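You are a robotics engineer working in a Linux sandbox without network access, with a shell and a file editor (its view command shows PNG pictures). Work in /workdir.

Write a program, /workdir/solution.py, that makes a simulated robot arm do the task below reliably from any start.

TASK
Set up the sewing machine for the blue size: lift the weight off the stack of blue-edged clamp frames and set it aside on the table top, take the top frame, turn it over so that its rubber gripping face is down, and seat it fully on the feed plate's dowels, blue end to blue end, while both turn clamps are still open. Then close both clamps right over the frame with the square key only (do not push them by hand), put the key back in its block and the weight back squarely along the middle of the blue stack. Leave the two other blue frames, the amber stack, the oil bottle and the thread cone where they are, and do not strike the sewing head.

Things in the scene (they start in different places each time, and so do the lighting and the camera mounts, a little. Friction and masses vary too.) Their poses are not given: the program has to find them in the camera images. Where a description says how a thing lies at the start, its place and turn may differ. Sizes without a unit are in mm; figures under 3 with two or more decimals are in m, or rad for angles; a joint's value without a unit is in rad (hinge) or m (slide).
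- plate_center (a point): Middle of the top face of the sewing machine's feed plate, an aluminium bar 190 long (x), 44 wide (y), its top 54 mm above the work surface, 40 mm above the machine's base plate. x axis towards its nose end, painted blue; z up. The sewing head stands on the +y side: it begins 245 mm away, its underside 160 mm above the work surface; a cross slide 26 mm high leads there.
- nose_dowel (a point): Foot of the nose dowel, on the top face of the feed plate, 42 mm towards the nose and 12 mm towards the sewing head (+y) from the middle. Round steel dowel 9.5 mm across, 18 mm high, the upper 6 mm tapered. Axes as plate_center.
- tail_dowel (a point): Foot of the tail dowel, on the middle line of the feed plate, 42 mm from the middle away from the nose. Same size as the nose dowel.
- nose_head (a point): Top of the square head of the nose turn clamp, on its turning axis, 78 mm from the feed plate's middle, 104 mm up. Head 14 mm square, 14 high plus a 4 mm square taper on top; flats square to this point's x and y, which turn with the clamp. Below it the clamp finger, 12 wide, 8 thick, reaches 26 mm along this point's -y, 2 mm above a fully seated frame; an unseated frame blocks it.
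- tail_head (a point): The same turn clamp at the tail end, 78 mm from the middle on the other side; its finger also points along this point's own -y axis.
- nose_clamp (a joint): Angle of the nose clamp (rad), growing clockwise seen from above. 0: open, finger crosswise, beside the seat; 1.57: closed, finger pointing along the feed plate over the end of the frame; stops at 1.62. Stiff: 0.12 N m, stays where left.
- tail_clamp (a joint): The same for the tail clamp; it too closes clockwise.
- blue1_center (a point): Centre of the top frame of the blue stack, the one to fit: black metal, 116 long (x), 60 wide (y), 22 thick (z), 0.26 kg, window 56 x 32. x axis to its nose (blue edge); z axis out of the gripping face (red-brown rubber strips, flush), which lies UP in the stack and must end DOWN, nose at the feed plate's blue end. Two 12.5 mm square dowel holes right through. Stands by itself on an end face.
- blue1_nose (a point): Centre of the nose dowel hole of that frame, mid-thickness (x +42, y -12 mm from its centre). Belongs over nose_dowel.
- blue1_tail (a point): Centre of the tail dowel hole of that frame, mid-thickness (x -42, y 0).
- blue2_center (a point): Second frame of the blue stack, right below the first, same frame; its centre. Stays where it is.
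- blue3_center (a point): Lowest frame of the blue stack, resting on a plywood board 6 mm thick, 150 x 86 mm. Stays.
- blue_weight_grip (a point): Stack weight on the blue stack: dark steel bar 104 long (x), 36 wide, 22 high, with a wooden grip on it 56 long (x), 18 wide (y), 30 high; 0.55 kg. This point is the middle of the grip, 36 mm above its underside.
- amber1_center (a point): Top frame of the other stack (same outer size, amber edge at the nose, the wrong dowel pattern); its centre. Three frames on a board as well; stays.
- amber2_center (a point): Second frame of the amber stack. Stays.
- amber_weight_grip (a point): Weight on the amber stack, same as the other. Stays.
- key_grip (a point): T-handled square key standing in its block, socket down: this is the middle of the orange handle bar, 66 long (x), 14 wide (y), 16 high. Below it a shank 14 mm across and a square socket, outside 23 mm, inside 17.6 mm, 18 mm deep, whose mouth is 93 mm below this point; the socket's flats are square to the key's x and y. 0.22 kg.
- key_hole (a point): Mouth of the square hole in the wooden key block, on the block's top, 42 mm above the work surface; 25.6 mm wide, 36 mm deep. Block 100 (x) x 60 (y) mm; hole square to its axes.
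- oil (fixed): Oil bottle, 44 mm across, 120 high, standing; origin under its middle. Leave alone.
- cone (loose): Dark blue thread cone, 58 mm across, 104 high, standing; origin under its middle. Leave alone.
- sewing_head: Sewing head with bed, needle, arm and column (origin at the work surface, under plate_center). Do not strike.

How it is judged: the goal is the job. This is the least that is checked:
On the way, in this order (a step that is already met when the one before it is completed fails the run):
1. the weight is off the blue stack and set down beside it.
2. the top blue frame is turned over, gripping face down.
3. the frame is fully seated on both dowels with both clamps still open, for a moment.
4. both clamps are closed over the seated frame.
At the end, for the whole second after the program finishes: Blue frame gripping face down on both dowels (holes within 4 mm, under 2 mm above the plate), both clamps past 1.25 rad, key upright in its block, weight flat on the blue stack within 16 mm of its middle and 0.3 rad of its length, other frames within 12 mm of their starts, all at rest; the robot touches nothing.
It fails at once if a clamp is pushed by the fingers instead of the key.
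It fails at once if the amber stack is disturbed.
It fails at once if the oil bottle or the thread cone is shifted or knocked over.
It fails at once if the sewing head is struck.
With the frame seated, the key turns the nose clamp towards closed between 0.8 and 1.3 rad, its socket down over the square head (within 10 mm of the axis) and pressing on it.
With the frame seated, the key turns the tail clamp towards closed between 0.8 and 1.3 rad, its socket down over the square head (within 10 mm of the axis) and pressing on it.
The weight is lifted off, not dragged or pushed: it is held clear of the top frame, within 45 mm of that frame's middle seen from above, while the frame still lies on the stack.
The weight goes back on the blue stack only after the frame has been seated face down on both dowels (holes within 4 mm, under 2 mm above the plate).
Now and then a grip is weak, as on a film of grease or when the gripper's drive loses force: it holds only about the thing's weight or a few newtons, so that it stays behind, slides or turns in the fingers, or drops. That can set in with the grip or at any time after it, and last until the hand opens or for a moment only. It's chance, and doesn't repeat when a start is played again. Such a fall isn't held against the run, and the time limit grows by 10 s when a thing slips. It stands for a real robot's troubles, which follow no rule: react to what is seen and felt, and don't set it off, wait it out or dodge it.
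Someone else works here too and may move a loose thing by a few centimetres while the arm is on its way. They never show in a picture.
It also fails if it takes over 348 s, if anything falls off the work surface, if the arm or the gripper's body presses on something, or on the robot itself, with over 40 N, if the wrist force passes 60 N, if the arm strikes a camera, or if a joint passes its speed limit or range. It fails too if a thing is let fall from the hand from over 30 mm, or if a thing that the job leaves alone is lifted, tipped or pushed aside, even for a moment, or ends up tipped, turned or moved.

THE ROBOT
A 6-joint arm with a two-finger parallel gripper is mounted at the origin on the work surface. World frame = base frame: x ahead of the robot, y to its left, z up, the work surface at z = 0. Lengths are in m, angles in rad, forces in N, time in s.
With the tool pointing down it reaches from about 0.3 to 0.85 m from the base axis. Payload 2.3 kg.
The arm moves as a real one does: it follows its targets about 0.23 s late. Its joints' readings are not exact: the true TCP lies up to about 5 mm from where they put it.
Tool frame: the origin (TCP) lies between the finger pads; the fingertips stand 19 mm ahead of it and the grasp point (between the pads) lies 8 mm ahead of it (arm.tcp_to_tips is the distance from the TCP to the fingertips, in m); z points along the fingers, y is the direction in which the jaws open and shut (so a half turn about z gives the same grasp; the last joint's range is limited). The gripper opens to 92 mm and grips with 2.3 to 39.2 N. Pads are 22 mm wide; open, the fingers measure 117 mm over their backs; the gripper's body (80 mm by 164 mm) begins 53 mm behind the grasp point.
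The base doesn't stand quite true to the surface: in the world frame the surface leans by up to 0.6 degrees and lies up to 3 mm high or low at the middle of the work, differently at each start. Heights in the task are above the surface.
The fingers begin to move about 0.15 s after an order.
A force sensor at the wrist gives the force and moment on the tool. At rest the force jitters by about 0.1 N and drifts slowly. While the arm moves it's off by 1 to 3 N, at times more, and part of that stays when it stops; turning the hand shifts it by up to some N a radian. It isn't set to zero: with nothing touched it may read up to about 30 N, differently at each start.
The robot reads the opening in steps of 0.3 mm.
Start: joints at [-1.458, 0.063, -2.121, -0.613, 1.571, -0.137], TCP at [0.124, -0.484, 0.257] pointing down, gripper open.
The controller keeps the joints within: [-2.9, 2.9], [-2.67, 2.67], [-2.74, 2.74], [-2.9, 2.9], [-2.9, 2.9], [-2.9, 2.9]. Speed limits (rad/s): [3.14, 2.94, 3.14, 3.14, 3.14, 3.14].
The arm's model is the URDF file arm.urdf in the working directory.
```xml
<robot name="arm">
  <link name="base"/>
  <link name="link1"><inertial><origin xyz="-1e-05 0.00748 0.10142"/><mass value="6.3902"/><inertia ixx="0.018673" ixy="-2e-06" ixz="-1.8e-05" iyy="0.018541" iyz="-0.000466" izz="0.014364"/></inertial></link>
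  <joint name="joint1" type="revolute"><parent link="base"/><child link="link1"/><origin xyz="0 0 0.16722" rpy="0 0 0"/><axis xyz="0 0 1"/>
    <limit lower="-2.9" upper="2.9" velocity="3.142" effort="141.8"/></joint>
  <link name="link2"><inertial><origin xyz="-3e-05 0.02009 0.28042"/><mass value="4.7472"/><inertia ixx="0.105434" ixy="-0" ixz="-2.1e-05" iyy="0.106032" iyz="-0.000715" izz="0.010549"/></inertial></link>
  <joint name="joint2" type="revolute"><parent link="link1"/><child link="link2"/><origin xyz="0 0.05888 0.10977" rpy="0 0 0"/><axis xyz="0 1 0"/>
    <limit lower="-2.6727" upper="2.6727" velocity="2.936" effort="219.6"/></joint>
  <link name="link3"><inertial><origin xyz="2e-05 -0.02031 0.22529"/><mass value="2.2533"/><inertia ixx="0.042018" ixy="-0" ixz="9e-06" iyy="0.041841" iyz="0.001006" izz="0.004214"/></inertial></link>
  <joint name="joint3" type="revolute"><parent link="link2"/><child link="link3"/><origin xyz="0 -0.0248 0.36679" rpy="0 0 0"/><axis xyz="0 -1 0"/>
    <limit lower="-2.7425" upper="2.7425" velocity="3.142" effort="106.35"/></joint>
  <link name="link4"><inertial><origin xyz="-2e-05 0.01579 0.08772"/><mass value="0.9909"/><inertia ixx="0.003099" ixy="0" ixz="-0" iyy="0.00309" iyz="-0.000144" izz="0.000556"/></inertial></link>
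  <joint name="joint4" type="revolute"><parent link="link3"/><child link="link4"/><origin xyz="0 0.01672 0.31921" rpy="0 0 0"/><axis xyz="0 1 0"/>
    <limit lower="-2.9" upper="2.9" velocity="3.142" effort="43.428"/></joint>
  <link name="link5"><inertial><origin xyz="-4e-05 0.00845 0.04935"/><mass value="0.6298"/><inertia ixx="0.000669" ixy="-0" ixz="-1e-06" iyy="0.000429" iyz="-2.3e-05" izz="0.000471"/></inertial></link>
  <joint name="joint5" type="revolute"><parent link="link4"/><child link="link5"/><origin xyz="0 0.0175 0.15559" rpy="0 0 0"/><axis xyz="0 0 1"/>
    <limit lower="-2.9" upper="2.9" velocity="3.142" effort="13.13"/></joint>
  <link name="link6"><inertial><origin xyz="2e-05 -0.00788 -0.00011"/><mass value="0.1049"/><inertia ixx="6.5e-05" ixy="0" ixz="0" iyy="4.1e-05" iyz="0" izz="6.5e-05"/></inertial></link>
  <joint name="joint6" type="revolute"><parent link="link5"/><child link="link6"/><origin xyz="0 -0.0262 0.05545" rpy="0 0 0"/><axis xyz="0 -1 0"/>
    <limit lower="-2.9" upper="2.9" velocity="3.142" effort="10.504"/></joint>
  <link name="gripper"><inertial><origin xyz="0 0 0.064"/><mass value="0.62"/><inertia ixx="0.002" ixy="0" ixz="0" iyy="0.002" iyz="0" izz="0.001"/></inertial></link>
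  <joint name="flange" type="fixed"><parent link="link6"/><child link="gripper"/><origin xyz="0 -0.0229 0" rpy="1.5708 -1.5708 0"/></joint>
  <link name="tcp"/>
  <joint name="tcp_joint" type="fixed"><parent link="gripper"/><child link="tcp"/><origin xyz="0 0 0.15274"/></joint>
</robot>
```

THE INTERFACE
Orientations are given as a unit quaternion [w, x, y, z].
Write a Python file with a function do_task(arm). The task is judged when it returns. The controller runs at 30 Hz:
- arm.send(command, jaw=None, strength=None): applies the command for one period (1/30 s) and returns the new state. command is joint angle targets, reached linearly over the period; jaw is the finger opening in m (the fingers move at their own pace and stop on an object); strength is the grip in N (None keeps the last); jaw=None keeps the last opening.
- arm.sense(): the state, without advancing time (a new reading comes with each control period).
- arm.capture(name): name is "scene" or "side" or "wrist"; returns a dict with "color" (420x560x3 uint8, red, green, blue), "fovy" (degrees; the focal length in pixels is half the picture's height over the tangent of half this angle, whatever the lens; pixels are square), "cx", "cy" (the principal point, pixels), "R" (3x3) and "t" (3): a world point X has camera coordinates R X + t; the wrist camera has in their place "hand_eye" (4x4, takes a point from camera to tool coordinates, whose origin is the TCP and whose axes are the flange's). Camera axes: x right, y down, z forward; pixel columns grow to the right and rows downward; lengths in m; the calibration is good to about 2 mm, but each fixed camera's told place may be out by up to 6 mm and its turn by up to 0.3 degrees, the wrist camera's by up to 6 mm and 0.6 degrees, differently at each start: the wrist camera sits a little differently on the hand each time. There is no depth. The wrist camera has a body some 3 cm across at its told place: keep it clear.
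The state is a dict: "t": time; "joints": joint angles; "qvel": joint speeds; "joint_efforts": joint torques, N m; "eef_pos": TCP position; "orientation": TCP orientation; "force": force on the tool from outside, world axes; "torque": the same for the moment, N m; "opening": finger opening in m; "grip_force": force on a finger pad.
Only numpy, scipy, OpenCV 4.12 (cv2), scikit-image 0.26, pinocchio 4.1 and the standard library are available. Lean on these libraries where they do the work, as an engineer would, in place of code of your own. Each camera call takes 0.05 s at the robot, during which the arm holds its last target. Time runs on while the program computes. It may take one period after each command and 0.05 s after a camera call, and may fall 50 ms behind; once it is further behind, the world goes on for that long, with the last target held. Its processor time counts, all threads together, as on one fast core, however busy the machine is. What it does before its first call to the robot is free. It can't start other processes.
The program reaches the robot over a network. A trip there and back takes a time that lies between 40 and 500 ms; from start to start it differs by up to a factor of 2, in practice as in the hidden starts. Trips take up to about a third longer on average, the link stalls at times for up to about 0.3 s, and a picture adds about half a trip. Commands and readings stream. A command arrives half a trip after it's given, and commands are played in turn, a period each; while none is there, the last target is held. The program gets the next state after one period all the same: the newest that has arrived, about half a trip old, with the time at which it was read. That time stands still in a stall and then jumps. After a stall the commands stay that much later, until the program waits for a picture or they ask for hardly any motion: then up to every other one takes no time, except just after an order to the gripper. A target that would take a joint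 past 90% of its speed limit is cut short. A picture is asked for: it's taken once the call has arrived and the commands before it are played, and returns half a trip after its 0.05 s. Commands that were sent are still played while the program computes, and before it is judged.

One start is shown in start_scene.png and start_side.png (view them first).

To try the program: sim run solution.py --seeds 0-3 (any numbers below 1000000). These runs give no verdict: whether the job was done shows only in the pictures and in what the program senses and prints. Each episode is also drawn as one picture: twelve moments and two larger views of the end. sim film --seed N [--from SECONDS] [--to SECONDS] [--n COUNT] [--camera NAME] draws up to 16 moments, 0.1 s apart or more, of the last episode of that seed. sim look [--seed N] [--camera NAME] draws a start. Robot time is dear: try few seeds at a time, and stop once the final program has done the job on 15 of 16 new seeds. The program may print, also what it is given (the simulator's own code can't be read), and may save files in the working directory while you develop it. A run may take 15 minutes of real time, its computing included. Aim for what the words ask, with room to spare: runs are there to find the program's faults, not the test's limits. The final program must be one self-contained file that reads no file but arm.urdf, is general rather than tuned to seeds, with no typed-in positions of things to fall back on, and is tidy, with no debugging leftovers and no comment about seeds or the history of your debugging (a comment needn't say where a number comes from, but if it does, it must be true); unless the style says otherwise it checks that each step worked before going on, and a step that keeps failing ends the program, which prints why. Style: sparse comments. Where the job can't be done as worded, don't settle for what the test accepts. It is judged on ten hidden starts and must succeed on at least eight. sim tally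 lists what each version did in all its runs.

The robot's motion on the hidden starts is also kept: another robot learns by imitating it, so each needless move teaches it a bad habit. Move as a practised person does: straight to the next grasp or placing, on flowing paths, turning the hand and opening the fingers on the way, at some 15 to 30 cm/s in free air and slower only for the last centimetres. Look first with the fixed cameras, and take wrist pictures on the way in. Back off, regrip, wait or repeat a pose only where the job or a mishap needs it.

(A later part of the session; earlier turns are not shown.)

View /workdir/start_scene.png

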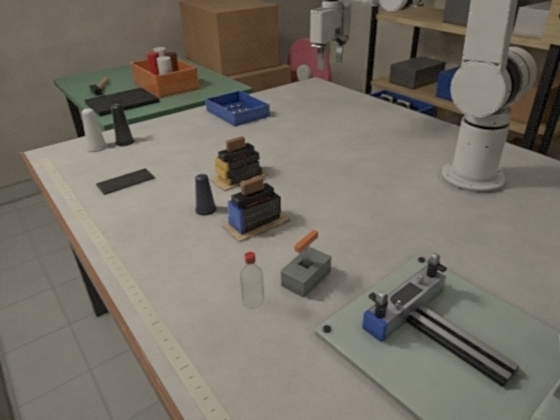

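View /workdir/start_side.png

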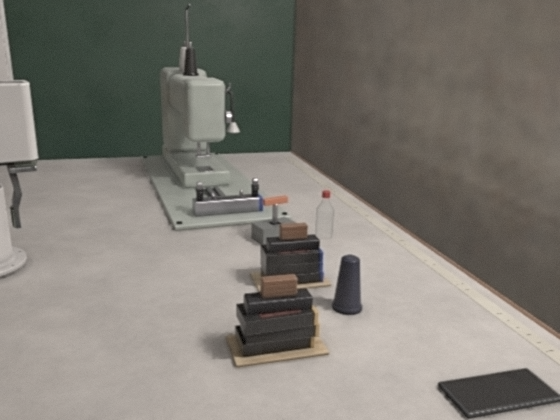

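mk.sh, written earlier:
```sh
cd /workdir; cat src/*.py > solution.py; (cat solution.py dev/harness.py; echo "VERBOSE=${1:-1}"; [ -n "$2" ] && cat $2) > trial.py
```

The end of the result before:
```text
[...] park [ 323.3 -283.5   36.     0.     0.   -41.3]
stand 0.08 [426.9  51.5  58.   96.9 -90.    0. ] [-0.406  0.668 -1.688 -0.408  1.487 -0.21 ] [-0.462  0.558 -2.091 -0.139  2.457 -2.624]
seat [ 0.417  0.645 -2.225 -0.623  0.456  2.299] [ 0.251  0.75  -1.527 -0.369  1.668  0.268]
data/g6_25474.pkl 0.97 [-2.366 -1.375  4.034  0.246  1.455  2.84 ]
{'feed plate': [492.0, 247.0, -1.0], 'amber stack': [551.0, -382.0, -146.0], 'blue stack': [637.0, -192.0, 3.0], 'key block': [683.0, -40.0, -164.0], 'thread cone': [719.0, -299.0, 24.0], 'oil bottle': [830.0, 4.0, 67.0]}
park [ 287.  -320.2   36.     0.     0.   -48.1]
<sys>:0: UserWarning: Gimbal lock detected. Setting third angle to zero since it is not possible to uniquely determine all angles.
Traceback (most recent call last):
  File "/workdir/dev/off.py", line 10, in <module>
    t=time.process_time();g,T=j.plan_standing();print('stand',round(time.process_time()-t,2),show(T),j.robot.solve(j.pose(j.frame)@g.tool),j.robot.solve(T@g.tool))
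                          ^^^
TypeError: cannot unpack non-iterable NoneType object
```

```bash
cd /workdir; python - <<'E'
p='src/f_job.py';s=open(p).read()
a=s.index('SEAT_GRASPS =');b=s.index('WEIGHT_GRASPS =')
s=s[:a]+'''SEAT_GRASPS = [frame_grasps(EZ, d) for d in (0, -24, 24)]
STAND_GRASPS = [frame_grasps(down, d) for d in (-25, 25, -45, 45) for down in (-EZ, EZ)] + [
    grasps((30 * end, 0, 0), EY, -end * EX, 60) for end in (1, -1)] + [
    grasps((0, 15 * side, 0), EZ, leaning(-side * EY, EX, d), 22) for d in (-30, 30) for side in (1, -1)]
'''+s[b:]
s=s.replace("NOSE_UP = rigid((0, 0, 58 * MM), -np.pi / 2 * EY)","ON_END = [rigid((0, 0, 58 * MM), turn * EY) for turn in (np.pi / 2, -np.pi / 2)]")
s=s.replace("for g in SEAT_GRASPS[1])","for pair in SEAT_GRASPS[1:] for g in pair)")
s=s.replace('''        return self.choose(self.frame, STAND_GRASPS, self.spots(self.frame, NOSE_UP, (np.pi / 2, -np.pi / 2), 0.11),
                           can_go_on)''','''        spots = self.spots(self.frame, (np.pi / 2, -np.pi / 2), 0.11)
        return self.choose(self.frame, STAND_GRASPS, [T @ rest for T in spots for rest in ON_END], can_go_on)''')
s=s.replace("def spots(self, thing, rest, yaws, room)","def spots(self, thing, yaws, room)").replace("bearing + yaw) @ rest for","bearing + yaw) for")
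s=s.replace("spots = self.spots(weight, UPRIGHT_WEIGHT, (0, np.pi), 0.09)","spots = [T @ UPRIGHT_WEIGHT for T in self.spots(weight, (0, np.pi), 0.09)]")
s=s.replace("def found(name, shape, colour, mark, height):","def found(name, shape, colour, mark, height, keep, turns=36):").replace("[rigid(height * MM * EZ)])","[rigid(height * MM * EZ)], keep, turns)")
s=s.replace("(93, 0, -15), 54)","(93, 0, -15), 54, 2)").replace("(0, 0, 111), 0)","(0, 0, 111), 0, 3)").replace("(0, 0, 0), 99)","(0, 0, 0), 99, 2)")
s=s.replace('''        world.put(Thing("thread cone", CONE, 20 * MM), found("thread cone", CONE, "dark", (0, 0, 50), 0)[0], RESTING)
        world.put(Thing("oil bottle", BOTTLE, 15 * MM), found("oil bottle", BOTTLE, "red", (0, 0, 114), 0)[0], RESTING)
''','''        for name, shape, colour, mark in (("thread cone", CONE, "dark", 50), ("oil bottle", BOTTLE, "red", 114)):
            world.put(Thing(name, shape, 15 * MM), found(name, shape, colour, (0, 0, mark), 0, 2, 1)[0], RESTING)
''')
open(p,'w').write(s)
p='src/d_world.py';s=open(p).read()
s=s.replace("rests, but=(), keep=4)","rests, keep, turns=36, but=())").replace("np.arange(0, 2 * np.pi, np.pi / 18)","np.arange(turns) * 2 * np.pi / turns")
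open(p,'w').write(s)
p='dev/off.py';s=open(p).read()
s=s.replace("[T for T in j.spots(j.weight,UPRIGHT_WEIGHT,","[T@UPRIGHT_WEIGHT for T in j.spots(j.weight,")
open(p,'w').write(s)
E
python dev/off.py 2>&1 | grep -v Warn
```

```text
data/g0_17972.pkl 0.87 [-1.033 -4.405 -1.922 -2.08  -3.165 -6.007]
{'feed plate': [528.0, 243.0, -5.0], 'amber stack': [548.0, -148.0, -23.0], 'blue stack': [506.0, -356.0, -10.0], 'key block': [600.0, 31.0, 160.0], 'thread cone': [709.0, -300.0, 2.0], 'oil bottle': [758.0, 98.0, 4.0]}
park [ 323.3 -283.5   36.     0.     0.   -41.3]
stand 0.16 [ 155.8 -400.8   58.   -21.2   90.     0. ] [-0.811  0.921 -2.076 -1.783  1.826 -0.591] [-0.916  0.656 -2.285 -0.829  0.516 -0.967]
seat [-1.777  0.546 -2.124 -0.213  2.443  0.56 ] [ 0.379  0.905 -2.176 -1.89   1.39   0.426]
data/g1_18648.pkl 0.88 [ 3.417 -2.603  0.218 -0.173  1.405  2.093]
{'feed plate': [569.0, 212.0, 5.0], 'amber stack': [536.0, -214.0, 178.0], 'blue stack': [467.0, -374.0, 5.0], 'key block': [684.0, 49.0, 167.0], 'thread cone': [723.0, -294.0, -23.0], 'oil bottle': [811.0, 19.0, -6.0]}
park [ 287.  -320.2   36.     0.     0.   -48.1]
stand 0.17 [ 126.8 -326.2   58.   -21.2   90.     0. ] [-0.915  0.847 -2.125 -1.648  1.932 -0.952] [-0.858  0.562 -2.487 -0.851  0.546 -0.868]
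seat [-1.885  0.429 -2.321 -0.224  2.355  0.464] [ 0.27   0.934 -2.104 -1.878  1.499  0.163]
data/g2_18702.pkl 0.64 [-1.101 -0.331  2.491  0.636  3.341  0.97 ]
{'feed plate': [462.0, 212.0, 1.0], 'amber stack': [588.0, -160.0, -165.0], 'blue stack': [478.0, -414.0, -22.0], 'key block': [620.0, -11.0, -158.0], 'thread cone': [705.0, -292.0, 0.0], 'oil bottle': [736.0, 97.0, -4.0]}
park [ 287.  -320.2   36.     0.     0.   -48.1]
stand 0.19 [ 126.8 -326.2   58.   -21.2   90.     0. ] [-0.893  0.944 -2.032 -1.79   1.782 -0.475] [-0.859  0.567 -2.49  -0.865  0.548 -0.874]
seat [-1.886  0.434 -2.318 -0.221  2.356  0.461] [ 0.352  0.94  -2.405 -2.173  1.436  0.312]
data/g3_18804.pkl 0.8 [-2.929 -3.735  0.762 -0.64   5.17   4.513]
{'feed plate': [579.0, 224.0, -5.0], 'amber stack': [622.0, -150.0, -31.0], 'blue stack': [457.0, -368.0, 14.0], 'key block': [650.0, 32.0, 161.0], 'thread cone': [739.0, -302.0, -17.0], 'oil bottle': [793.0, 13.0, -13.0]}
park [ 246.6 -352.3   36.     0.     0.   -55. ]
stand 0.12 [340.  -83.2  58.  103.8  90.    0. ] [-0.937  0.797 -2.144 -1.547  1.973 -1.141] [-0.924  0.421 -2.332 -0.246  2.351  0.477]
seat [ 0.104  0.558 -2.478 -0.819  0.537 -0.85 ] [ 0.312  0.924 -2.051 -1.795  1.414  0.366]
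data/g4_24652.pkl 0.63 [-0.489  2.276 -4.164  0.069  0.915  4.722]
{'feed plate': [561.0, 230.0, -5.0], 'amber stack': [545.0, -217.0, 180.0], 'blue stack': [537.0, -368.0, -15.0], 'key block': [597.0, -2.0, -155.0], 'thread cone': [733.0, -324.0, -18.0], 'oil bottle': [748.0, 92.0, -13.0]}
park [ 323.3 -283.5   36.     0.     0.   -41.3]
stand 0.11 [ 155.8 -400.8   58.   -21.2   90.     0. ] [-0.773  0.949 -1.967 -1.729  1.778 -0.468] [-0.916  0.648 -2.284 -0.817  0.515 -0.965]
seat [-1.776  0.539 -2.125 -0.209  2.442  0.562] [ 0.332  0.91  -2.099 -1.825  1.409  0.382]
data/g5_25307.pkl 0.61 [-1.943  4.192 -1.258 -3.151 -0.642 -4.605]
{'feed plate': [581.0, 241.0, -2.0], 'amber stack': [500.0, -346.0, -166.0], 'blue stack': [546.0, -179.0, -10.0], 'key block': [694.0, 56.0, 160.0], 'thread cone': [722.0, -257.0, -21.0], 'oil bottle': [791.0, 10.0, -10.0]}
park [ 323.3 -283.5   36.     0.     0.   -41.3]
stand 0.08 [ 165.  -308.7   58.   -28.1   90.     0. ] [-0.483  0.946 -2.221 -2.013  1.698 -0.277] [-0.739  0.559 -2.488 -0.851  0.547 -0.872]
seat [-1.765  0.427 -2.319 -0.217  2.355  0.463] [ 0.332  0.929 -2.024 -1.776  1.426  0.337]
data/g6_25474.pkl 0.61 [-2.366 -1.375  4.034  0.246  1.455  2.84 ]
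{'feed plate': [492.0, 247.0, -1.0], 'amber stack': [551.0, -382.0, -146.0], 'blue stack': [637.0, -192.0, 3.0], 'key block': [683.0, -40.0, -164.0], 'thread cone': [718.0, -301.0, -20.0], 'oil bottle': [830.0, 3.0, 1.0]}
park [ 287.  -320.2   36.     0.     0.   -48.1]
stand 0.13 [ 381.4 -198.6   58.   -62.5   90.     0. ] [-0.463  0.96  -1.916 -1.687  1.784 -0.478] [-0.196  0.652 -2.286 -0.826  0.517 -0.97 ]
seat [-1.057  0.543 -2.122 -0.205  2.443 -2.583] [ 0.404  0.901 -2.275 -1.989  1.405 -2.747]
data/g7_26400.pkl 0.62 [ 1.641 -0.163  1.183  3.277 -1.964  4.132]
{'feed plate': [535.0, 221.0, -3.0], 'amber stack': [554.0, -185.0, -16.0], 'blue stack': [492.0, -365.0, 12.0], 'key block': [701.0, -17.0, 178.0], 'thread cone': [752.0, -271.0, -21.0], 'oil bottle': [733.0, 80.0, 4.0]}
park [ 287.  -320.2   36.     0.     0.   -48.1]
stand 0.12 [ 126.8 -326.2   58.   -21.2   90.     0. ] [-0.881  0.834 -2.068 -1.544  1.955 -1.04 ] [-0.859  0.558 -2.488 -0.852  0.548 -0.875]
seat [-1.885  0.428 -2.316 -0.214  2.355  0.464] [ 0.327  0.905 -2.19  -1.916  1.42   0.357]
```

```bash
cd /workdir; python - <<'E'
p='src/f_job.py';s=open(p).read()
s=s.replace('''            return any(self.reachable(self.frame, T, g) is not None and self.reachable(self.frame, self.seat(), g)
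                       is not None for pair in SEAT_GRASPS[1:] for g in pair)
''','''            return any(all(self.reachable(self.frame, at, grasp) is not None for at in (T, self.seat()))
                       for grasp, _ in SEAT_GRASPS[1:])
''')
s=s.replace("for rest in ON_END], can_go_on)","for rest in ON_END],\n                           can_go_on, self.seat())")
s=s.replace("goals, then=None):","goals, then=None, onward=None):")
s=s.replace('''                        plans.append((effort(robot.q, q) + effort(q, end) + 0.2 * abs(end[5]), grasp, goal))''','''                        rest = 0 if onward is None else norm((onward - goal)[:3, 3]) / FREE_SPEED
                        plans.append((effort(robot.q, q) + effort(q, end) + 0.2 * abs(end[5]) + rest, grasp, goal))''')
open(p,'w').write(s)
E
python dev/off.py 2>&1 | grep -A1 ^stand; sh dev/mk.sh; sim run trial.py --seeds 1
```

```text
stand 0.12 [347.5  41.9  58.   83.1  90.    0. ] [-0.811  0.921 -2.076 -1.783  1.826 -0.591] [-0.564  0.422 -2.332 -0.247  2.351  0.478]
seat [ 0.464  0.559 -2.478 -0.819  0.537 -0.85 ] [ 0.379  0.905 -2.176 -1.89   1.39   0.426]
--
stand 0.15 [390.  -0.  58.  90.  90.   0.] [-0.915  0.847 -2.125 -1.648  1.932 -0.952] [-0.624  0.482 -2.24  -0.254  2.396  0.533]
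seat [ 0.313  0.609 -2.377 -0.808  0.518 -0.899] [ 0.27   0.934 -2.104 -1.878  1.499  0.163]
--
stand 0.19 [426.9 -51.5  58.   96.9  90.    0. ] [-0.893  0.944 -2.032 -1.79   1.782 -0.475] [-0.695  0.54  -2.14  -0.246  2.436  0.577]
seat [ 0.167  0.656 -2.276 -0.797  0.504 -0.944] [ 0.352  0.94  -2.405 -2.173  1.436  0.312]
--
stand 0.16 [387.2  46.7  58.   83.1  90.    0. ] [-0.937  0.797 -2.144 -1.547  1.973 -1.141] [-0.505  0.478 -2.239 -0.247  2.398  0.528]
seat [ 0.433  0.604 -2.381 -0.811  0.518 -0.899] [ 0.312  0.924 -2.051 -1.795  1.414  0.366]
--
stand 0.18 [387.2  46.7  58.   83.1  90.    0. ] [-0.773  0.949 -1.967 -1.729  1.778 -0.468] [-0.504  0.474 -2.237 -0.24   2.397  0.53 ]
seat [ 0.433  0.599 -2.38  -0.804  0.519 -0.902] [ 0.332  0.91  -2.099 -1.825  1.409  0.382]
--
stand 0.11 [426.9  51.5  58.   83.1  90.    0. ] [-0.483  0.946 -2.221 -2.013  1.698 -0.277] [-0.454  0.536 -2.139 -0.241  2.436  0.578]
seat [ 0.407  0.651 -2.275 -0.79   0.504 -0.945] [ 0.332  0.929 -2.024 -1.776  1.426  0.337]
--
stand 0.26 [390.  -0.  58.  90.  90.   0.] [-0.463  0.96  -1.916 -1.687  1.784 -0.478] [-0.625  0.476 -2.236 -0.24   2.397  0.529]
seat [ 0.312  0.601 -2.381 -0.809  0.52  -0.903] [ 0.404  0.901 -2.275 -1.989  1.405  0.394]
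--
stand 0.12 [347.5  41.9  58.   83.1  90.    0. ] [-0.881  0.834 -2.068 -1.544  1.955 -1.04 ] [-0.564  0.417 -2.33  -0.236  2.351  0.475]
seat [ 0.464  0.552 -2.48  -0.817  0.538 -0.853] [ 0.327  0.905 -2.19  -1.916  1.42   0.357]
seed 1: ran (12.44 s, 0.33 s of it while the program computed)
  peaks (forces smoothed over 0.04 s; joint_speed as a share of its limit): {'wrist_N': 35.06, 'joint_speed': 0.29}
  printed:
    /workdir/trial.py:1438: UserWarning: Gimbal lock detected. Setting third angle to zero since it is not possible to uniquely determine all angles.
      if after:after(self,r,c,time.process_time()-t,*a,**k)
          v3 wrist fingers 1.00 inn [-2.4 -3.6 -0.9  0.1  0.  -0.1]
          v1 scene feed plate 0.86 inn [-0.1  1.1  0.7 -0.1 -0.  -0.2]
          v2 side feed plate 0.61 inn [-2.2 -2.6 -5.3 -0.1  0.2 -0.2]
          v1 scene key block 0.85 inn [ 0.9  1.1 -2.9 -0.1 -0.1  2.3]
    run 53385 survey cpu 0.93
    {'feed plate': [568.7, 212.4, 5.3], 'tail clamp': [491.0, 205.2, -174.7], 'nose clamp': [646.3, 219.6, 5.3], 'amber stack': [536.3, -214.2, 177.9], 'blue stack': [467.1, -373.9, 4.7], 'board': [467.1, -373.9, 4.7], 'frame': [467.1, -373.9, 4.7], 'weight': [467.1, -373.9, 4.7], 'key': [683.8, 49.0, 166.8], 'key block': [683.8, 49.0, 166.8], 'thread cone': [722.9, -293.6, -23.3], 'oil bottle': [811.2, 19.3, -6.1], 'sewing head': [568.7, 212.4, 5.3], 'arm': [0.0, 0.0, 0.0]}
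      1.6 park_weight
          choose weight 0.07 [ 287.  -320.2   36.     0.     0.   -48.1]
          v4 wrist frame 0.61 inn [-16.9 -16.1   2.5  -0.2   0.1  -2. ]
          v4 wrist weight 0.74 inn [-12.4 -15.   -0.   -0.   -0.   -7.4]
      9.1    gap 7.7
          choose frame 0.0 None
      9.4 stand_frame
          choose frame 0.12 [390.  -0.  58.  90.  90.   0.]
      9.8 !! stand_frame the hand ran into something
    Stopped: the hand ran into something
    
    gaps [7.7] angles [0.0, 0.0]
seed 1 drawn, picture: /workdir/pics/film_18_1.png
1 run
```

```bash
cd /workdir; sed -i 's/^import pickle, time, functools, copy/import pickle, time, functools, copy, warnings\nwarnings.simplefilter("ignore")/' dev/harness.py; cat > dev/rd.py <<'E'
from lib import *
import warnings;warnings.simplefilter('ignore')
SH={'feed plate':PLATE,'tail clamp':CLAMP,'nose clamp':CLAMP,'amber stack':STACK,'blue stack':FRAME,'board':UNDER_FRAME,'frame':FRAME,'weight':WEIGHT,'key':KEY,'key block':BLOCK,'thread cone':CONE,'oil bottle':BOTTLE,'sewing head':SEWING_HEAD,'arm':ARM_COLUMN}
def load(tag):
    R=[];f=open(f'/workdir/runs/{tag}.pkl','rb')
    while 1:
        try:R.append(pickle.load(f))
        except Exception:return R
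def world(s):
    w=World();w.x=s['x'].copy();w.P=s['P'].copy();D={}
    for n,a,sl,p in s['things']:
        t=Thing(n,SH[n]);t.anchor=a;t.slot=sl;t.parent=p;D[n]=t;w.things.append(t)
    for t in w.things:
        if t.parent=='hand':t.parent=HAND
        elif t.parent:t.parent=D[t.parent]
    w.D=D;return w
def views(R):
    V={}
    for r in R:
        if r[0]=='view':V[r[1]]=dict(v=View(r[2],r[3],r[4],r[5]),t=r[6],pre=r[7],post=r[7],shot=r[3])
        if r[0]=='fit':V[r[1]]['post']=r[4]
    return V
def log(R):return [x for r in R if r[0]=='log' for x in r[1]]
if __name__=='__main__':
    R=load(sys.argv[1])
    if sys.argv[2]=='log':
        a,b,st=float(sys.argv[3]),float(sys.argv[4]),int(sys.argv[5]);L=[x for x in log(R) if a<=x[2]['t']<=b];f0=L[0][2]['force'];t0=L[0][2]['torque']
        for c,j,s in L[::st]:print(f"{s['t']:.2f}",(CHAIN.forward(c)[:3,3]*1000).round(1),(s['eef_pos']*1000).round(1),'q6',round(c[5],2),round(s['joints'][5],2),'F',(s['force']-f0).round(1),(s['torque']-t0).round(2),round(j*1000),round(s['opening']*1000,1),round(s['grip_force'],1))
    else:
        V=views(R);ids=[int(a) for a in sys.argv[3:]] or [k for k in V if k>3];z=int(sys.argv[2]);ims=[]
        for k in ids:
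            im=draw(world(V[k]['post']),V[k]['v'],zoom=z,crop=(40,520,0,370));cv2.putText(im,f"{k} t={V[k]['t']:.1f}",(5,20),0,.6,(255,255,255),2);ims.append(im)
        sheet(ims,4 if z==1 else 2)
E
python dev/rd.py 53385 log 4.4 11 3; python dev/rd.py 53385 2 1 4
```

View /workdir/pics/z.png

```text
4.42 [ 466.8 -374.8  180.3] [ 467.2 -374.3  182.5] q6 -0.86 -0.87 F [0. 0. 0.] [0. 0. 0.] 46 46.0 0.0
4.52 [ 463.7 -379.3  173.4] [ 467.3 -374.1  182.3] q6 -0.84 -0.87 F [ 0.1  0.1 -0.1] [ 0.   -0.01 -0.01] 46 46.0 0.0
4.63 [ 459.2 -385.8  163.5] [ 467.4 -374.   182. ] q6 -0.8 -0.87 F [ 0.2  0.3 -0.1] [ 0.01 -0.   -0.01] 46 46.0 0.0
4.72 [ 456.  -390.6  154.7] [ 467.4 -373.9  181.8] q6 -0.77 -0.87 F [ 0.   0.1 -0.1] [ 0.   -0.01 -0.  ] 46 46.0 0.0
4.84 [ 455.4 -391.5  145. ] [ 467.4 -373.9  181.7] q6 -0.76 -0.87 F [0.1 0.2 0. ] [-0.01 -0.01 -0.01] 46 46.0 0.0
4.92 [ 456.1 -390.3  134.6] [ 467.5 -374.1  180.9] q6 -0.77 -0.86 F [-0.1  0.4 -0.2] [ 0.02 -0.01  0.  ] 46 46.0 0.0
5.03 [ 456.3 -390.1  124.5] [ 466.8 -377.   178.3] q6 -0.77 -0.85 F [0.1 0.1 0.6] [ 0.01 -0.02  0.  ] 46 46.0 0.0
5.13 [ 456.3 -390.2  117.4] [ 463.8 -380.8  172. ] q6 -0.77 -0.83 F [0.6 0.3 0.4] [ 0.01 -0.02  0.  ] 46 46.0 0.0
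5.22 [ 456.3 -390.2  116.9] [ 460.2 -384.9  164.3] q6 -0.77 -0.8 F [0.2 0.6 0.1] [-0.   -0.01 -0.  ] 46 46.0 0.0
5.33 [ 456.4 -390.3  119. ] [ 457.5 -388.5  155.4] q6 -0.77 -0.78 F [-0.5 -0.3  0.4] [-0.01 -0.01 -0.  ] 46 46.0 0.0
5.42 [ 456.4 -390.3  119.1] [ 456.6 -389.9  146.9] q6 -0.77 -0.78 F [ 0.1 -0.3 -0.4] [ 0.   -0.02  0.  ] 0 46.0 0.0
5.54 [ 456.4 -390.3  119.1] [ 456.4 -390.1  134.6] q6 -0.77 -0.77 F [ 0.7 -0.   0.4] [-0.   -0.02 -0.  ] 0 46.0 0.0
5.61 [ 456.4 -390.3  119.1] [ 456.2 -389.9  128.2] q6 -0.77 -0.77 F [ 0.1  0.3 -0.3] [-0.   -0.01 -0.  ] 0 46.0 0.0
5.73 [ 456.4 -390.3  119.1] [ 455.9 -389.6  119.7] q6 -0.77 -0.77 F [-0.   0.4 -0.3] [-0.   -0.01  0.01] 0 46.0 0.0
5.84 [ 456.4 -390.3  119.1] [ 456.2 -389.9  118.7] q6 -0.77 -0.77 F [ 0.3 -0.1  0.1] [ 0.01 -0.02 -0.  ] 0 46.0 0.0
5.92 [ 456.4 -390.3  119.1] [ 456.4 -390.1  119.2] q6 -0.77 -0.77 F [-0.1  0.2 -0.2] [ 0.01 -0.02 -0.  ] 0 45.8 0.0
6.04 [ 456.4 -390.3  119.1] [ 456.5 -390.3  119.5] q6 -0.77 -0.77 F [ 0.  -0.   0.1] [ 0.   -0.01 -0.  ] 0 35.0 0.0
6.12 [ 456.4 -390.3  119.1] [ 456.5 -390.3  119.5] q6 -0.77 -0.77 F [0.  0.1 0. ] [ 0.01 -0.01 -0.  ] 0 25.5 0.0
6.22 [ 456.4 -390.3  119.1] [ 456.5 -390.3  119.5] q6 -0.77 -0.77 F [ 0.5  0.7 -0.9] [ 0.22 -0.13 -0.  ] 0 17.9 18.0
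6.33 [ 456.4 -390.2  122.5] [ 456.5 -390.3  119.5] q6 -0.77 -0.77 F [ 0.5  0.5 -0.7] [ 0.17 -0.14 -0.  ] 0 17.9 18.0
6.43 [ 456.3 -390.1  137.4] [ 456.5 -390.3  119.5] q6 -0.77 -0.77 F [ 0.6  0.7 -0.5] [ 0.17 -0.13  0.  ] 0 17.9 18.0
6.53 [ 456.1 -389.9  154.1] [ 456.5 -390.3  119.5] q6 -0.77 -0.77 F [ 0.4  0.6 -0.7] [ 0.17 -0.13 -0.  ] 0 17.9 18.0
6.63 [ 453.3 -388.8  160.3] [ 456.5 -390.3  119.5] q6 -0.76 -0.77 F [ 0.5  0.6 -0.7] [ 0.17 -0.14  0.  ] 0 17.9 18.0
6.74 [ 445.3 -385.5  160.6] [ 456.5 -390.3  119.5] q6 -0.73 -0.77 F [ 0.5  0.5 -0.6] [ 0.16 -0.14  0.01] 0 17.9 18.0
6.82 [ 432.1 -380.   164.8] [ 456.1 -390.   119.5] q6 -0.68 -0.77 F [ 0.5 -0.1 -5.2] [-0.07 -0.19 -0.01] 0 17.9 18.0
6.94 [ 415.  -372.8  168.5] [ 454.2 -388.2  123.6] q6 -0.61 -0.77 F [-0.3  0.6 -7.6] [ 0.02  0.02 -0.  ] 0 17.9 18.0
7.04 [ 396.4 -365.1  168.8] [ 454.5 -388.4  136.3] q6 -0.54 -0.77 F [ 0.3  0.4 -6.8] [ 0.01  0.   -0.  ] 0 17.9 18.0
7.14 [ 379.1 -357.9  165.2] [ 455.1 -389.7  150.8] q6 -0.47 -0.77 F [ 0.5  0.3 -5.2] [-0.02 -0.07  0.01] 0 17.9 18.0
7.24 [ 361.9 -350.8  158.3] [ 452.2 -389.3  159.1] q6 -0.41 -0.75 F [ 1.  -0.9 -5.7] [-0.07 -0.14 -0.  ] 0 17.9 18.0
7.33 [ 344.7 -343.7  148.2] [ 444.9 -386.   160.7] q6 -0.35 -0.72 F [ 0.4 -0.9 -6.1] [-0.04 -0.1   0.01] 0 17.9 18.0
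7.43 [ 327.4 -336.6  134.9] [ 430.5 -379.2  162.4] q6 -0.29 -0.67 F [ 0.6  0.  -6.5] [ 0.02 -0.03  0.01] 0 17.9 18.0
7.54 [ 310.4 -329.5  118.6] [ 413.9 -372.5  166.1] q6 -0.23 -0.61 F [-0.3 -0.4 -5.7] [-0.01 -0.04  0.01] 0 17.9 18.0
7.63 [ 296.8 -324.   102.5] [ 398.6 -366.4  167. ] q6 -0.19 -0.55 F [-0.2 -0.4 -5.8] [ 0.   -0.02  0.01] 0 17.9 18.0
7.69 [ 288.5 -320.9   90.8] [ 388.7 -362.4  165.8] q6 -0.16 -0.51 F [-0.1 -1.1 -5.7] [ 0.01 -0.01  0.01] 0 17.9 18.0
7.84 [ 285.3 -320.    85.4] [ 363.2 -352.1  157. ] q6 -0.15 -0.42 F [-0.5  0.5 -5.3] [ 0.02 -0.01  0.02] 0 17.9 18.0
7.94 [ 285.8 -320.3   85.4] [ 346.2 -345.3  147.3] q6 -0.15 -0.36 F [ 0.5 -0.8 -2.7] [-0.    0.02  0.02] 0 17.9 18.0
8.04 [ 287.1 -320.9   87.1] [ 329.3 -338.5  134.6] q6 -0.16 -0.3 F [-1.1  0.2 -7. ] [0.09 0.07 0.03] 0 17.9 18.0
8.13 [ 287.2 -320.9   85.4] [ 314.6 -332.3  120.6] q6 -0.16 -0.25 F [ 0.1 -0.3 -6.3] [0.03 0.04 0.03] 0 17.9 18.0
8.22 [ 287.1 -320.9   76.5] [ 303.1 -327.1  107.5] q6 -0.16 -0.21 F [-0.3  0.2 -7.7] [0.04 0.06 0.03] 0 17.9 18.0
8.32 [ 287.  -320.7   63.5] [ 293.2 -322.3   94.8] q6 -0.16 -0.18 F [-1.  -0.6 -7.1] [0.05 0.06 0.04] 0 17.9 18.0
8.42 [ 287.  -320.8   54.3] [ 287.9 -319.9   87.7] q6 -0.16 -0.17 F [-0.4 -0.4 -6.7] [0.05 0.05 0.03] 0 17.9 18.0
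8.51 [ 287.1 -320.9   52.3] [ 286.8 -320.    86.4] q6 -0.16 -0.16 F [-0.2 -0.6 -6.8] [0.03 0.01 0.04] 0 17.9 18.0
8.64 [ 287.1 -321.    50.7] [ 287.9 -321.9   88.3] q6 -0.16 -0.16 F [-0.2 -0.7 -5.8] [ 0.01 -0.02  0.03] 0 17.9 18.0
8.74 [ 287.1 -321.    47.7] [ 288.7 -323.    85.8] q6 -0.16 -0.16 F [ 0.3 -1.1 -5.4] [-0.01 -0.03  0.03] 0 17.9 18.0
8.82 [ 287.1 -321.    46.8] [ 288.5 -322.8   78.6] q6 -0.16 -0.16 F [ 0.2 -1.4 -5.8] [ 0.01 -0.03  0.03] 0 17.9 18.0
8.93 [ 287.1 -321.    48. ] [ 287.7 -321.5   66.9] q6 -0.16 -0.16 F [-0.4 -0.7 -7. ] [ 0.   -0.03  0.04] 0 17.9 18.0
9.03 [ 287.1 -321.    47.7] [ 286.7 -319.9   57.3] q6 -0.16 -0.16 F [-0.1 -1.  -7.4] [ 0.04 -0.    0.03] 0 17.9 18.0
9.13 [ 287.  -320.5   55. ] [ 287.5 -321.3   55. ] q6 -0.16 -0.16 F [-1.9  2.  11.7] [0.54 0.5  0.03] 0 17.9 18.0
9.22 [ 287.  -320.5   55. ] [ 288.6 -323.    54.9] q6 -0.16 -0.16 F [-2.4  3.5 21.3] [0.85 0.61 0.03] 46 17.9 18.0
9.33 [ 287.  -320.5   55. ] [ 289.9 -325.    54.5] q6 -0.16 -0.16 F [-3.6  5.4 34.1] [1.01 0.6  0.04] 46 17.9 18.0
9.43 [ 287.  -320.5   55. ] [ 290.1 -325.4   54.1] q6 -0.16 -0.16 F [-3.1  5.9 34.8] [1.09 0.51 0.04] 46 17.9 18.0
9.53 [ 287.  -320.4   59.7] [ 290.2 -325.4   54.1] q6 -0.16 -0.16 F [-3.4  5.5 32.6] [1.06 0.53 0.03] 46 17.9 18.0
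9.64 [ 286.9 -320.2   72.9] [ 289.8 -325.    54.2] q6 -0.16 -0.16 F [ 2.1 -3.7 10.6] [-0.67 -0.5   0.05] 46 17.9 18.0
9.74 [ 288.2 -322.3   62.2] [ 288.7 -323.2   54.6] q6 -0.16 -0.16 F [ 0.2 -0.7  0.3] [ 0.02 -0.02  0.04] 46 21.6 0.0
```

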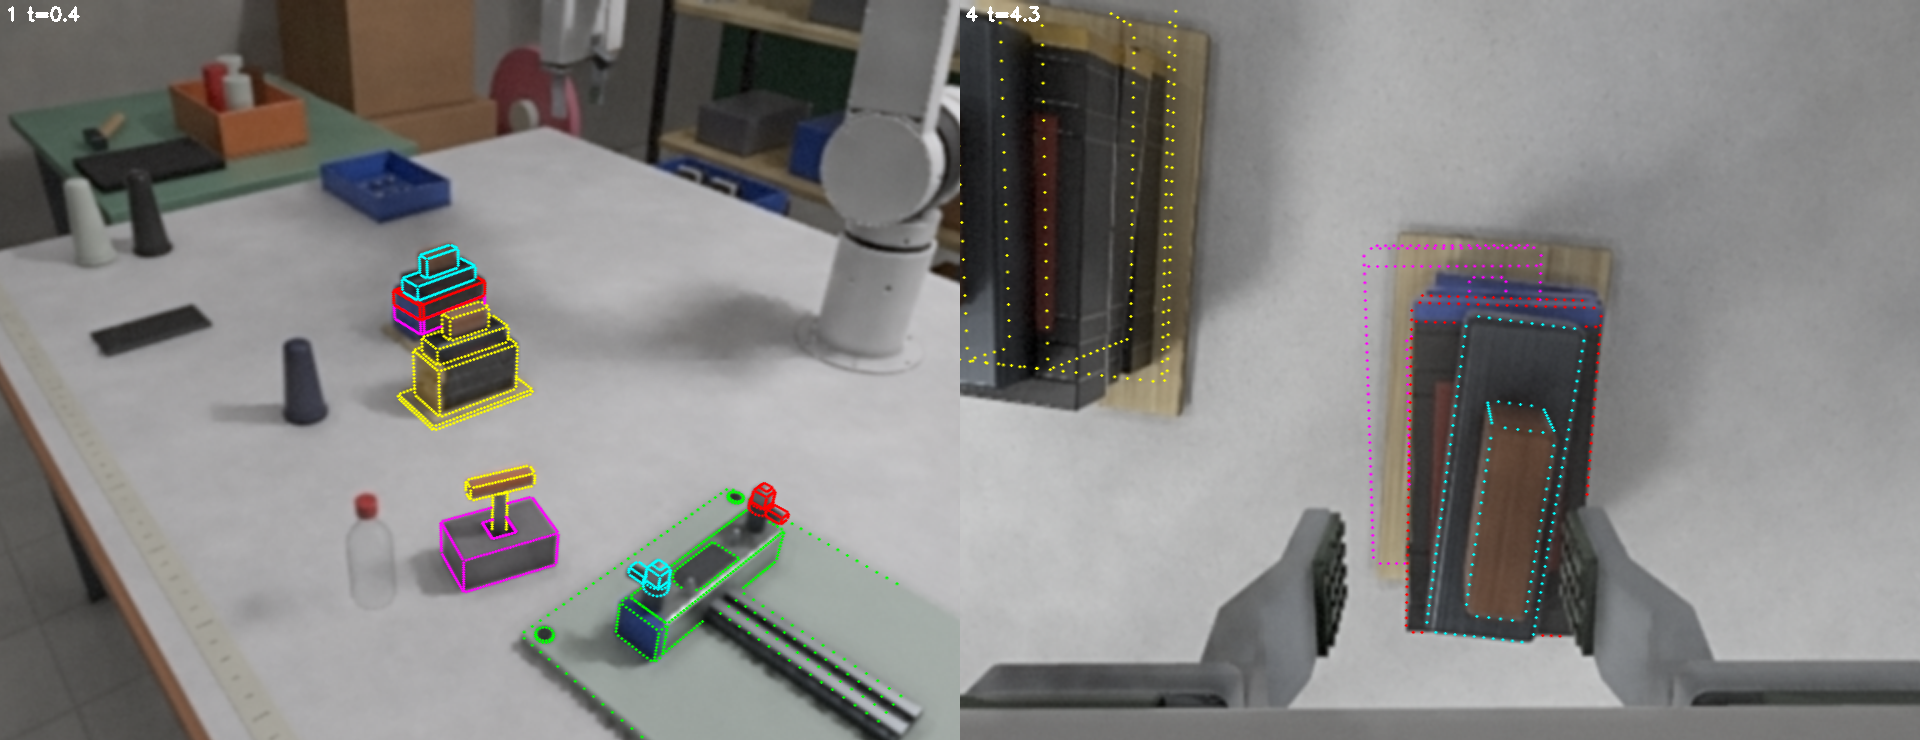

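```bash
cd /workdir; sim film --seed 1 --from 5.8 --to 10 --n 6 --camera wrist; python - <<'E'
import sys;sys.path.insert(0,'dev')
from rd import *
V=views(load('53385'))
for k in (1,2,4):
  w=world(V[k]['post']);print(w.x[:36].reshape(6,6)*1000)
print(np.sqrt(np.diag(w.P))[:36].reshape(6,6)*1000)
E
```

```text
picture: /workdir/pics/part_0_1.png
[[ 0.     0.     1.514  0.361 -2.414  0.   ]
 [-0.     0.     0.     0.     0.     0.   ]
 [ 0.     0.     0.     0.     0.     0.   ]
 [ 3.417 -2.603  0.218 -0.173  1.405  2.093]
 [-0.359 -0.769 -0.557  0.512 -0.173  0.48 ]
 [-0.178 -1.173  0.001  1.52  -0.339 -0.349]]
[[ 0.     0.     0.707  1.161 -1.491  0.   ]
 [-0.     0.     0.     0.     0.     0.   ]
 [ 0.     0.     0.     0.     0.     0.   ]
 [ 3.417 -2.603  0.218 -0.173  1.405  2.093]
 [-0.178  0.089  0.887 -0.124  0.176  0.156]
 [ 0.155 -1.704  0.212  1.951 -0.07  -0.41 ]]
[[ 0.     0.     0.554  1.422 -3.153  0.   ]
 [ 0.663  1.056 -0.691  0.08   0.903 -0.06 ]
 [ 0.06   0.095 -0.062  0.007  0.081 -0.005]
 [ 3.418 -2.587  0.228 -0.008  1.387  2.09 ]
 [-0.397 -1.097 -0.724  0.87  -0.149  0.45 ]
 [-0.205 -1.486 -0.006  1.695 -0.413 -0.249]]
[[0.    0.    1.648 3.374 3.412 0.   ]
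 [3.964 3.344 3.584 3.685 3.556 3.998]
 [1.199 1.184 1.189 1.192 1.189 1.2  ]
 [0.527 0.283 0.227 1.612 2.926 1.744]
 [2.981 2.718 2.976 2.509 2.7   2.837]
 [3.022 2.816 3.277 2.136 2.314 2.84 ]]
```

View /workdir/pics/part_0_1.png

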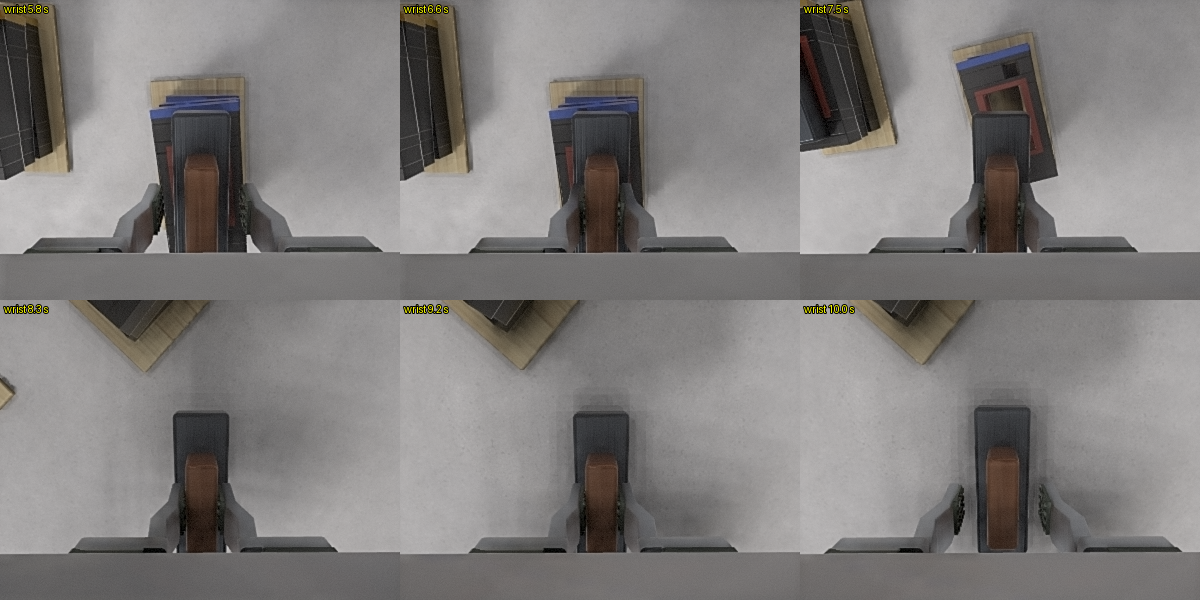

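```bash
cd /workdir; cat > dev/x1.py <<'E'
def _run(s):
    s.survey();r=s.robot;w=s.weight
    goal=s.pick(w,lambda:s.choose(w,WEIGHT_GRASPS,[s.pose(w)]),.035,lambda view: s.track(view, s.frame, planar(15 * MM, 0.35, 4 * MM)))
    home=s.world.tool(r.q)@s.world.local(w);print('grasp z',r.state['eef_pos']*1000)
    for g in (level((.287,-.32,.036),-.8),level((.4,-.05,.036),0),level((.3,-.05,.036),0),home):
        s.travel(raised(s.holding_at(g),.014));v=r.look();s.track_held(v);print('in hand',_show(s.world.local(w)))
        f=r.feeling(3,EZ);r.move([(raised(s.holding_at(g),-.008),.003)],f);print('contact',r.state['eef_pos']*1000)
        for i in range(8):r.wait(.15);print('  ',(r.state['eef_pos'][2]*1000).round(2),r.state['force'])
        s.exit=[.03*EZ]
Job.run=_run
E
sh dev/mk.sh 1 dev/x1.py; sim run trial.py --seeds 1
```

```text
seed 1: ran (25.92 s, 0.52 s of it while the program computed)
  peaks (forces smoothed over 0.04 s; joint_speed as a share of its limit): {'wrist_N': 14.43, 'joint_speed': 0.32}
  printed:
          v3 wrist fingers 1.00 inn [-2.4 -3.6 -0.9  0.1  0.  -0.1]
          v1 scene feed plate 0.86 inn [-0.1  1.1  0.7 -0.1 -0.  -0.2]
          v2 side feed plate 0.61 inn [-2.2 -2.6 -5.3 -0.1  0.2 -0.2]
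          v1 scene key block 0.85 inn [ 0.9  1.1 -2.9 -0.1 -0.1  2.3]
    run 53385 survey cpu 1.11
    {'feed plate': [568.7, 212.4, 5.3], 'tail clamp': [491.0, 205.2, -174.7], 'nose clamp': [646.3, 219.6, 5.3], 'amber stack': [536.3, -214.2, 177.9], 'blue stack': [467.1, -373.9, 4.7], 'board': [467.1, -373.9, 4.7], 'frame': [467.1, -373.9, 4.7], 'weight': [467.1, -373.9, 4.7], 'key': [683.8, 49.0, 166.8], 'key block': [683.8, 49.0, 166.8], 'thread cone': [722.9, -293.6, -23.3], 'oil bottle': [811.2, 19.3, -6.1], 'sewing head': [568.7, 212.4, 5.3], 'arm': [0.0, 0.0, 0.0]}
          choose weight 0.04 [ 467.1 -373.9  108.     0.     0.     4.7]
          v4 wrist frame 0.59 inn [-16.8 -16.1   2.6  -0.2   0.   -1.8]
          v4 wrist weight 0.73 inn [-12.4 -14.9  -0.1  -0.1  -0.   -7.3]
    grasp z [ 456.4 -390.4  119.6]
          v5 wrist weight 0.84 inn [-0.3  0.1 -0.5 -0.1  0.   0. ]
    in hand [ -0.3  -0.   10.5 180.   -0.    0. ]
    contact [ 287.4 -321.4   50.1]
       50.09 [ 0.2 -2.6  1.3]
       50.06 [ 0.4 -2.2  5.3]
       50.01 [-0.3 -1.6  8.4]
       50.01 [-0.2 -2.4  6.1]
       50.05 [ 1.8 -5.4 -1.6]
       50.07 [ 1.4 -5.2 -3.9]
       50.08 [ 1.5 -4.9 -5.4]
       50.08 [ 1.5 -5.  -5. ]
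          v6 wrist weight 0.80 inn [-0.   0.  -0.1  0.  -0.1 -0. ]
    in hand [ -0.3  -0.   10.6 180.    0.    0. ]
    contact [401.4 -50.7  49.1]
       49.06 [-0.5 -3.4  1.9]
       49.04 [-1.7 -2.9  7.7]
       49.04 [-2.1 -2.5 10.5]
       49.04 [ 0.1 -3.1  4.7]
       49.06 [ 2.6 -4.1 -0.8]
       49.06 [ 1.9 -3.8 -3.5]
       49.06 [ 1.7 -3.7 -4.2]
       49.07 [ 1.8 -3.8 -4.1]
    Stopped: a pose is out of reach
    
    gaps [] angles [0.0, 0.0]
seed 1 drawn, picture: /workdir/pics/film_19_1.png
1 run
```

```bash
cd /workdir; python - <<'E'
import cv2,numpy as np
im=cv2.imread('pics/part_0_1.png').astype(float)
for i in range(6):
    p=im[(i//3)*300:(i//3)*300+300,(i%3)*400:(i%3)*400+400]
    warm=np.clip((p[...,2]-p[...,0])/25,0,1);c=warm[135:200,195:207].mean(1);print(i,200-c.sum(),warm[172:178,175:228].mean(0).sum(),p[106:118,195:207].mean((1,2)).round())
E
python dev/rd.py 53385 log 8.6 13.5 4
```

```text
0 154.74666666666667 35.8 [ 62.  62.  60.  62. 110. 108. 102.  58.  53.  49.  56.  68.]
1 155.46 35.28 [63. 58. 58. 53. 61. 99. 98. 89. 54. 47. 48. 59.]
2 156.7 34.973333333333336 [64. 65. 66. 64. 67. 85. 85. 78. 48. 42. 44. 54.]
3 154.13333333333333 33.20666666666667 [102. 104. 108. 107.  92.  82.  79.  50.  45.  41.  43.  48.]
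4 154.78333333333333 33.72666666666667 [92. 93. 94. 94. 93. 70. 74. 62. 50. 44. 45. 54.]
5 147.5 34.0 [81. 62. 54. 50. 55. 64. 69. 66. 65. 63. 61. 60.]
8.60 [ 285.9 -320.4   58.5] [ 330.3 -338.6  138.9] q6 -0.19 -0.33 F [0. 0. 0.] [0. 0. 0.] 0 17.9 18.0
8.74 [ 287.  -320.9   60.9] [ 314.4 -332.3  114.7] q6 -0.2 -0.28 F [ 0.5 -1.5 -0. ] [0.01 0.01 0.  ] 0 17.9 18.0
8.86 [ 287.2 -321.    61.2] [ 302.2 -326.9   92.6] q6 -0.2 -0.24 F [ 0.1 -1.8  0.2] [ 0.    0.04 -0.  ] 0 17.9 18.0
9.60 [ 287.2 -321.    61.1] [ 287.5 -321.5   62.3] q6 -0.2 -0.2 F [ 0.5 -1.   0.3] [ 0.   -0.    0.01] 0 17.9 18.0
9.73 [ 287.2 -321.    60.6] [ 287.4 -321.3   61.7] q6 -0.2 -0.2 F [ 0.5 -1.   0.3] [-0.  0.  0.] 0 17.9 18.0
9.86 [ 287.2 -321.    60.2] [ 287.3 -321.2   61.4] q6 -0.2 -0.2 F [ 0.3 -1.   0.3] [-0. -0. -0.] 0 17.9 18.0
9.97 [ 287.2 -321.    59.8] [ 287.3 -321.2   61.4] q6 -0.2 -0.2 F [ 0.3 -1.   0.2] [-0.01  0.   -0.  ] 0 17.9 18.0
10.11 [ 287.2 -321.    59.4] [ 287.2 -321.    61.2] q6 -0.2 -0.2 F [ 0.2 -1.1  0.5] [-0.   -0.01  0.01] 0 17.9 18.0
10.26 [ 287.2 -321.    59. ] [ 287.2 -320.9   60.7] q6 -0.2 -0.2 F [ 0.5 -1.1  0.2] [-0.01 -0.    0.01] 0 17.9 18.0
10.39 [ 287.2 -321.    58.6] [ 287.1 -320.9   60.2] q6 -0.2 -0.2 F [ 0.4 -1.2  0.1] [-0.01  0.    0.  ] 0 17.9 18.0
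10.53 [ 287.2 -321.    58.2] [ 287.1 -320.8   59.8] q6 -0.2 -0.2 F [ 0.3 -1.1  0.3] [-0.   -0.    0.01] 0 17.9 18.0
10.65 [ 287.2 -321.    57.8] [ 287.1 -320.8   59.4] q6 -0.2 -0.2 F [ 0.5 -1.1  0.3] [0.   0.   0.01] 0 17.9 18.0
10.78 [ 287.2 -321.    57.4] [ 287.  -320.8   59. ] q6 -0.2 -0.2 F [ 0.5 -0.9  0.1] [ 0.   -0.    0.01] 0 17.9 18.0
10.90 [ 287.2 -321.    57. ] [ 287.  -320.7   58.7] q6 -0.2 -0.2 F [ 0.7 -1.1  0.4] [-0.01 -0.    0.01] 0 17.9 18.0
11.06 [ 287.2 -321.    56.6] [ 287.  -320.7   58.2] q6 -0.2 -0.2 F [ 0.5 -1.1  0.2] [-0.   -0.01  0.01] 0 17.9 18.0
11.18 [ 287.2 -321.    56.2] [ 287.  -320.6   57.8] q6 -0.2 -0.2 F [ 0.6 -1.1  0.2] [-0.01 -0.    0.01] 0 17.9 18.0
11.32 [ 287.2 -321.    55.8] [ 287.  -320.7   57.4] q6 -0.2 -0.2 F [ 0.6 -1.2  0.1] [-0.01  0.    0.  ] 0 17.9 18.0
11.46 [ 287.2 -321.    55.4] [ 287.2 -320.9   57.2] q6 -0.2 -0.2 F [ 0.5 -1.2  0.3] [0.   0.   0.01] 0 17.9 18.0
11.59 [ 287.2 -321.    55. ] [ 287.2 -321.    56.8] q6 -0.2 -0.2 F [ 0.4 -1.3  0.2] [-0.01 -0.01  0.01] 0 17.9 18.0
11.73 [ 287.2 -321.    54.6] [ 287.2 -321.    56.4] q6 -0.2 -0.2 F [ 0.5 -1.3  0. ] [-0.01  0.    0.  ] 0 17.9 18.0
11.87 [ 287.2 -321.    54.2] [ 287.2 -321.    56. ] q6 -0.2 -0.2 F [ 0.4 -1.2  0.1] [ 0.   -0.    0.01] 0 17.9 18.0
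11.95 [ 287.2 -321.    53.8] [ 287.2 -321.    55.8] q6 -0.2 -0.2 F [ 0.4 -1.3  0.2] [ 0.01  0.   -0.01] 0 17.9 18.0
12.12 [ 287.2 -321.    53.4] [ 287.2 -321.    55.3] q6 -0.2 -0.2 F [ 0.5 -1.2  0.2] [-0.01 -0.01  0.  ] 0 17.9 18.0
12.24 [ 287.2 -321.    53. ] [ 287.3 -321.    54.9] q6 -0.2 -0.2 F [ 0.5 -1.2  0.4] [-0.01  0.    0.01] 0 17.9 18.0
12.39 [ 287.2 -321.    52.6] [ 287.3 -321.    54.4] q6 -0.2 -0.2 F [ 0.6 -1.3  0.2] [-0.    0.01  0.  ] 0 17.9 18.0
12.53 [ 287.2 -321.    52.2] [ 287.3 -321.    54. ] q6 -0.2 -0.2 F [ 0.4 -1.2  0.5] [ 0.01 -0.01  0.  ] 0 17.9 18.0
12.63 [ 287.2 -321.    51.8] [ 287.2 -321.1   53.7] q6 -0.2 -0.2 F [ 0.3 -1.1  0.6] [-0.01 -0.    0.01] 0 17.9 18.0
12.80 [ 287.2 -321.    51.4] [ 287.2 -321.1   53.2] q6 -0.2 -0.2 F [ 0.4 -1.   0.5] [-0.    0.    0.01] 0 17.9 18.0
12.93 [ 287.2 -321.1   51. ] [ 287.2 -321.1   52.8] q6 -0.2 -0.2 F [ 0.5 -1.2  0.4] [-0.  0. -0.] 0 17.9 18.0
13.02 [ 287.2 -321.1   50.6] [ 287.2 -321.1   52.6] q6 -0.2 -0.2 F [ 0.4 -1.3  0.4] [-0.   -0.01  0.  ] 0 17.9 18.0
13.20 [ 287.2 -321.1   50.2] [ 287.2 -321.1   52. ] q6 -0.2 -0.2 F [ 0.3 -1.3  0.4] [-0.02 -0.01  0.  ] 0 17.9 18.0
13.33 [ 287.2 -321.1   49.8] [ 287.2 -321.1   51.6] q6 -0.2 -0.2 F [ 0.5 -1.   0.4] [-0.01 -0.    0.  ] 0 17.9 18.0
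13.46 [ 287.2 -321.1   49.4] [ 287.2 -321.1   51.2] q6 -0.2 -0.2 F [ 0.6 -1.1  0.4] [-0.01  0.    0.  ] 0 17.9 18.0
```

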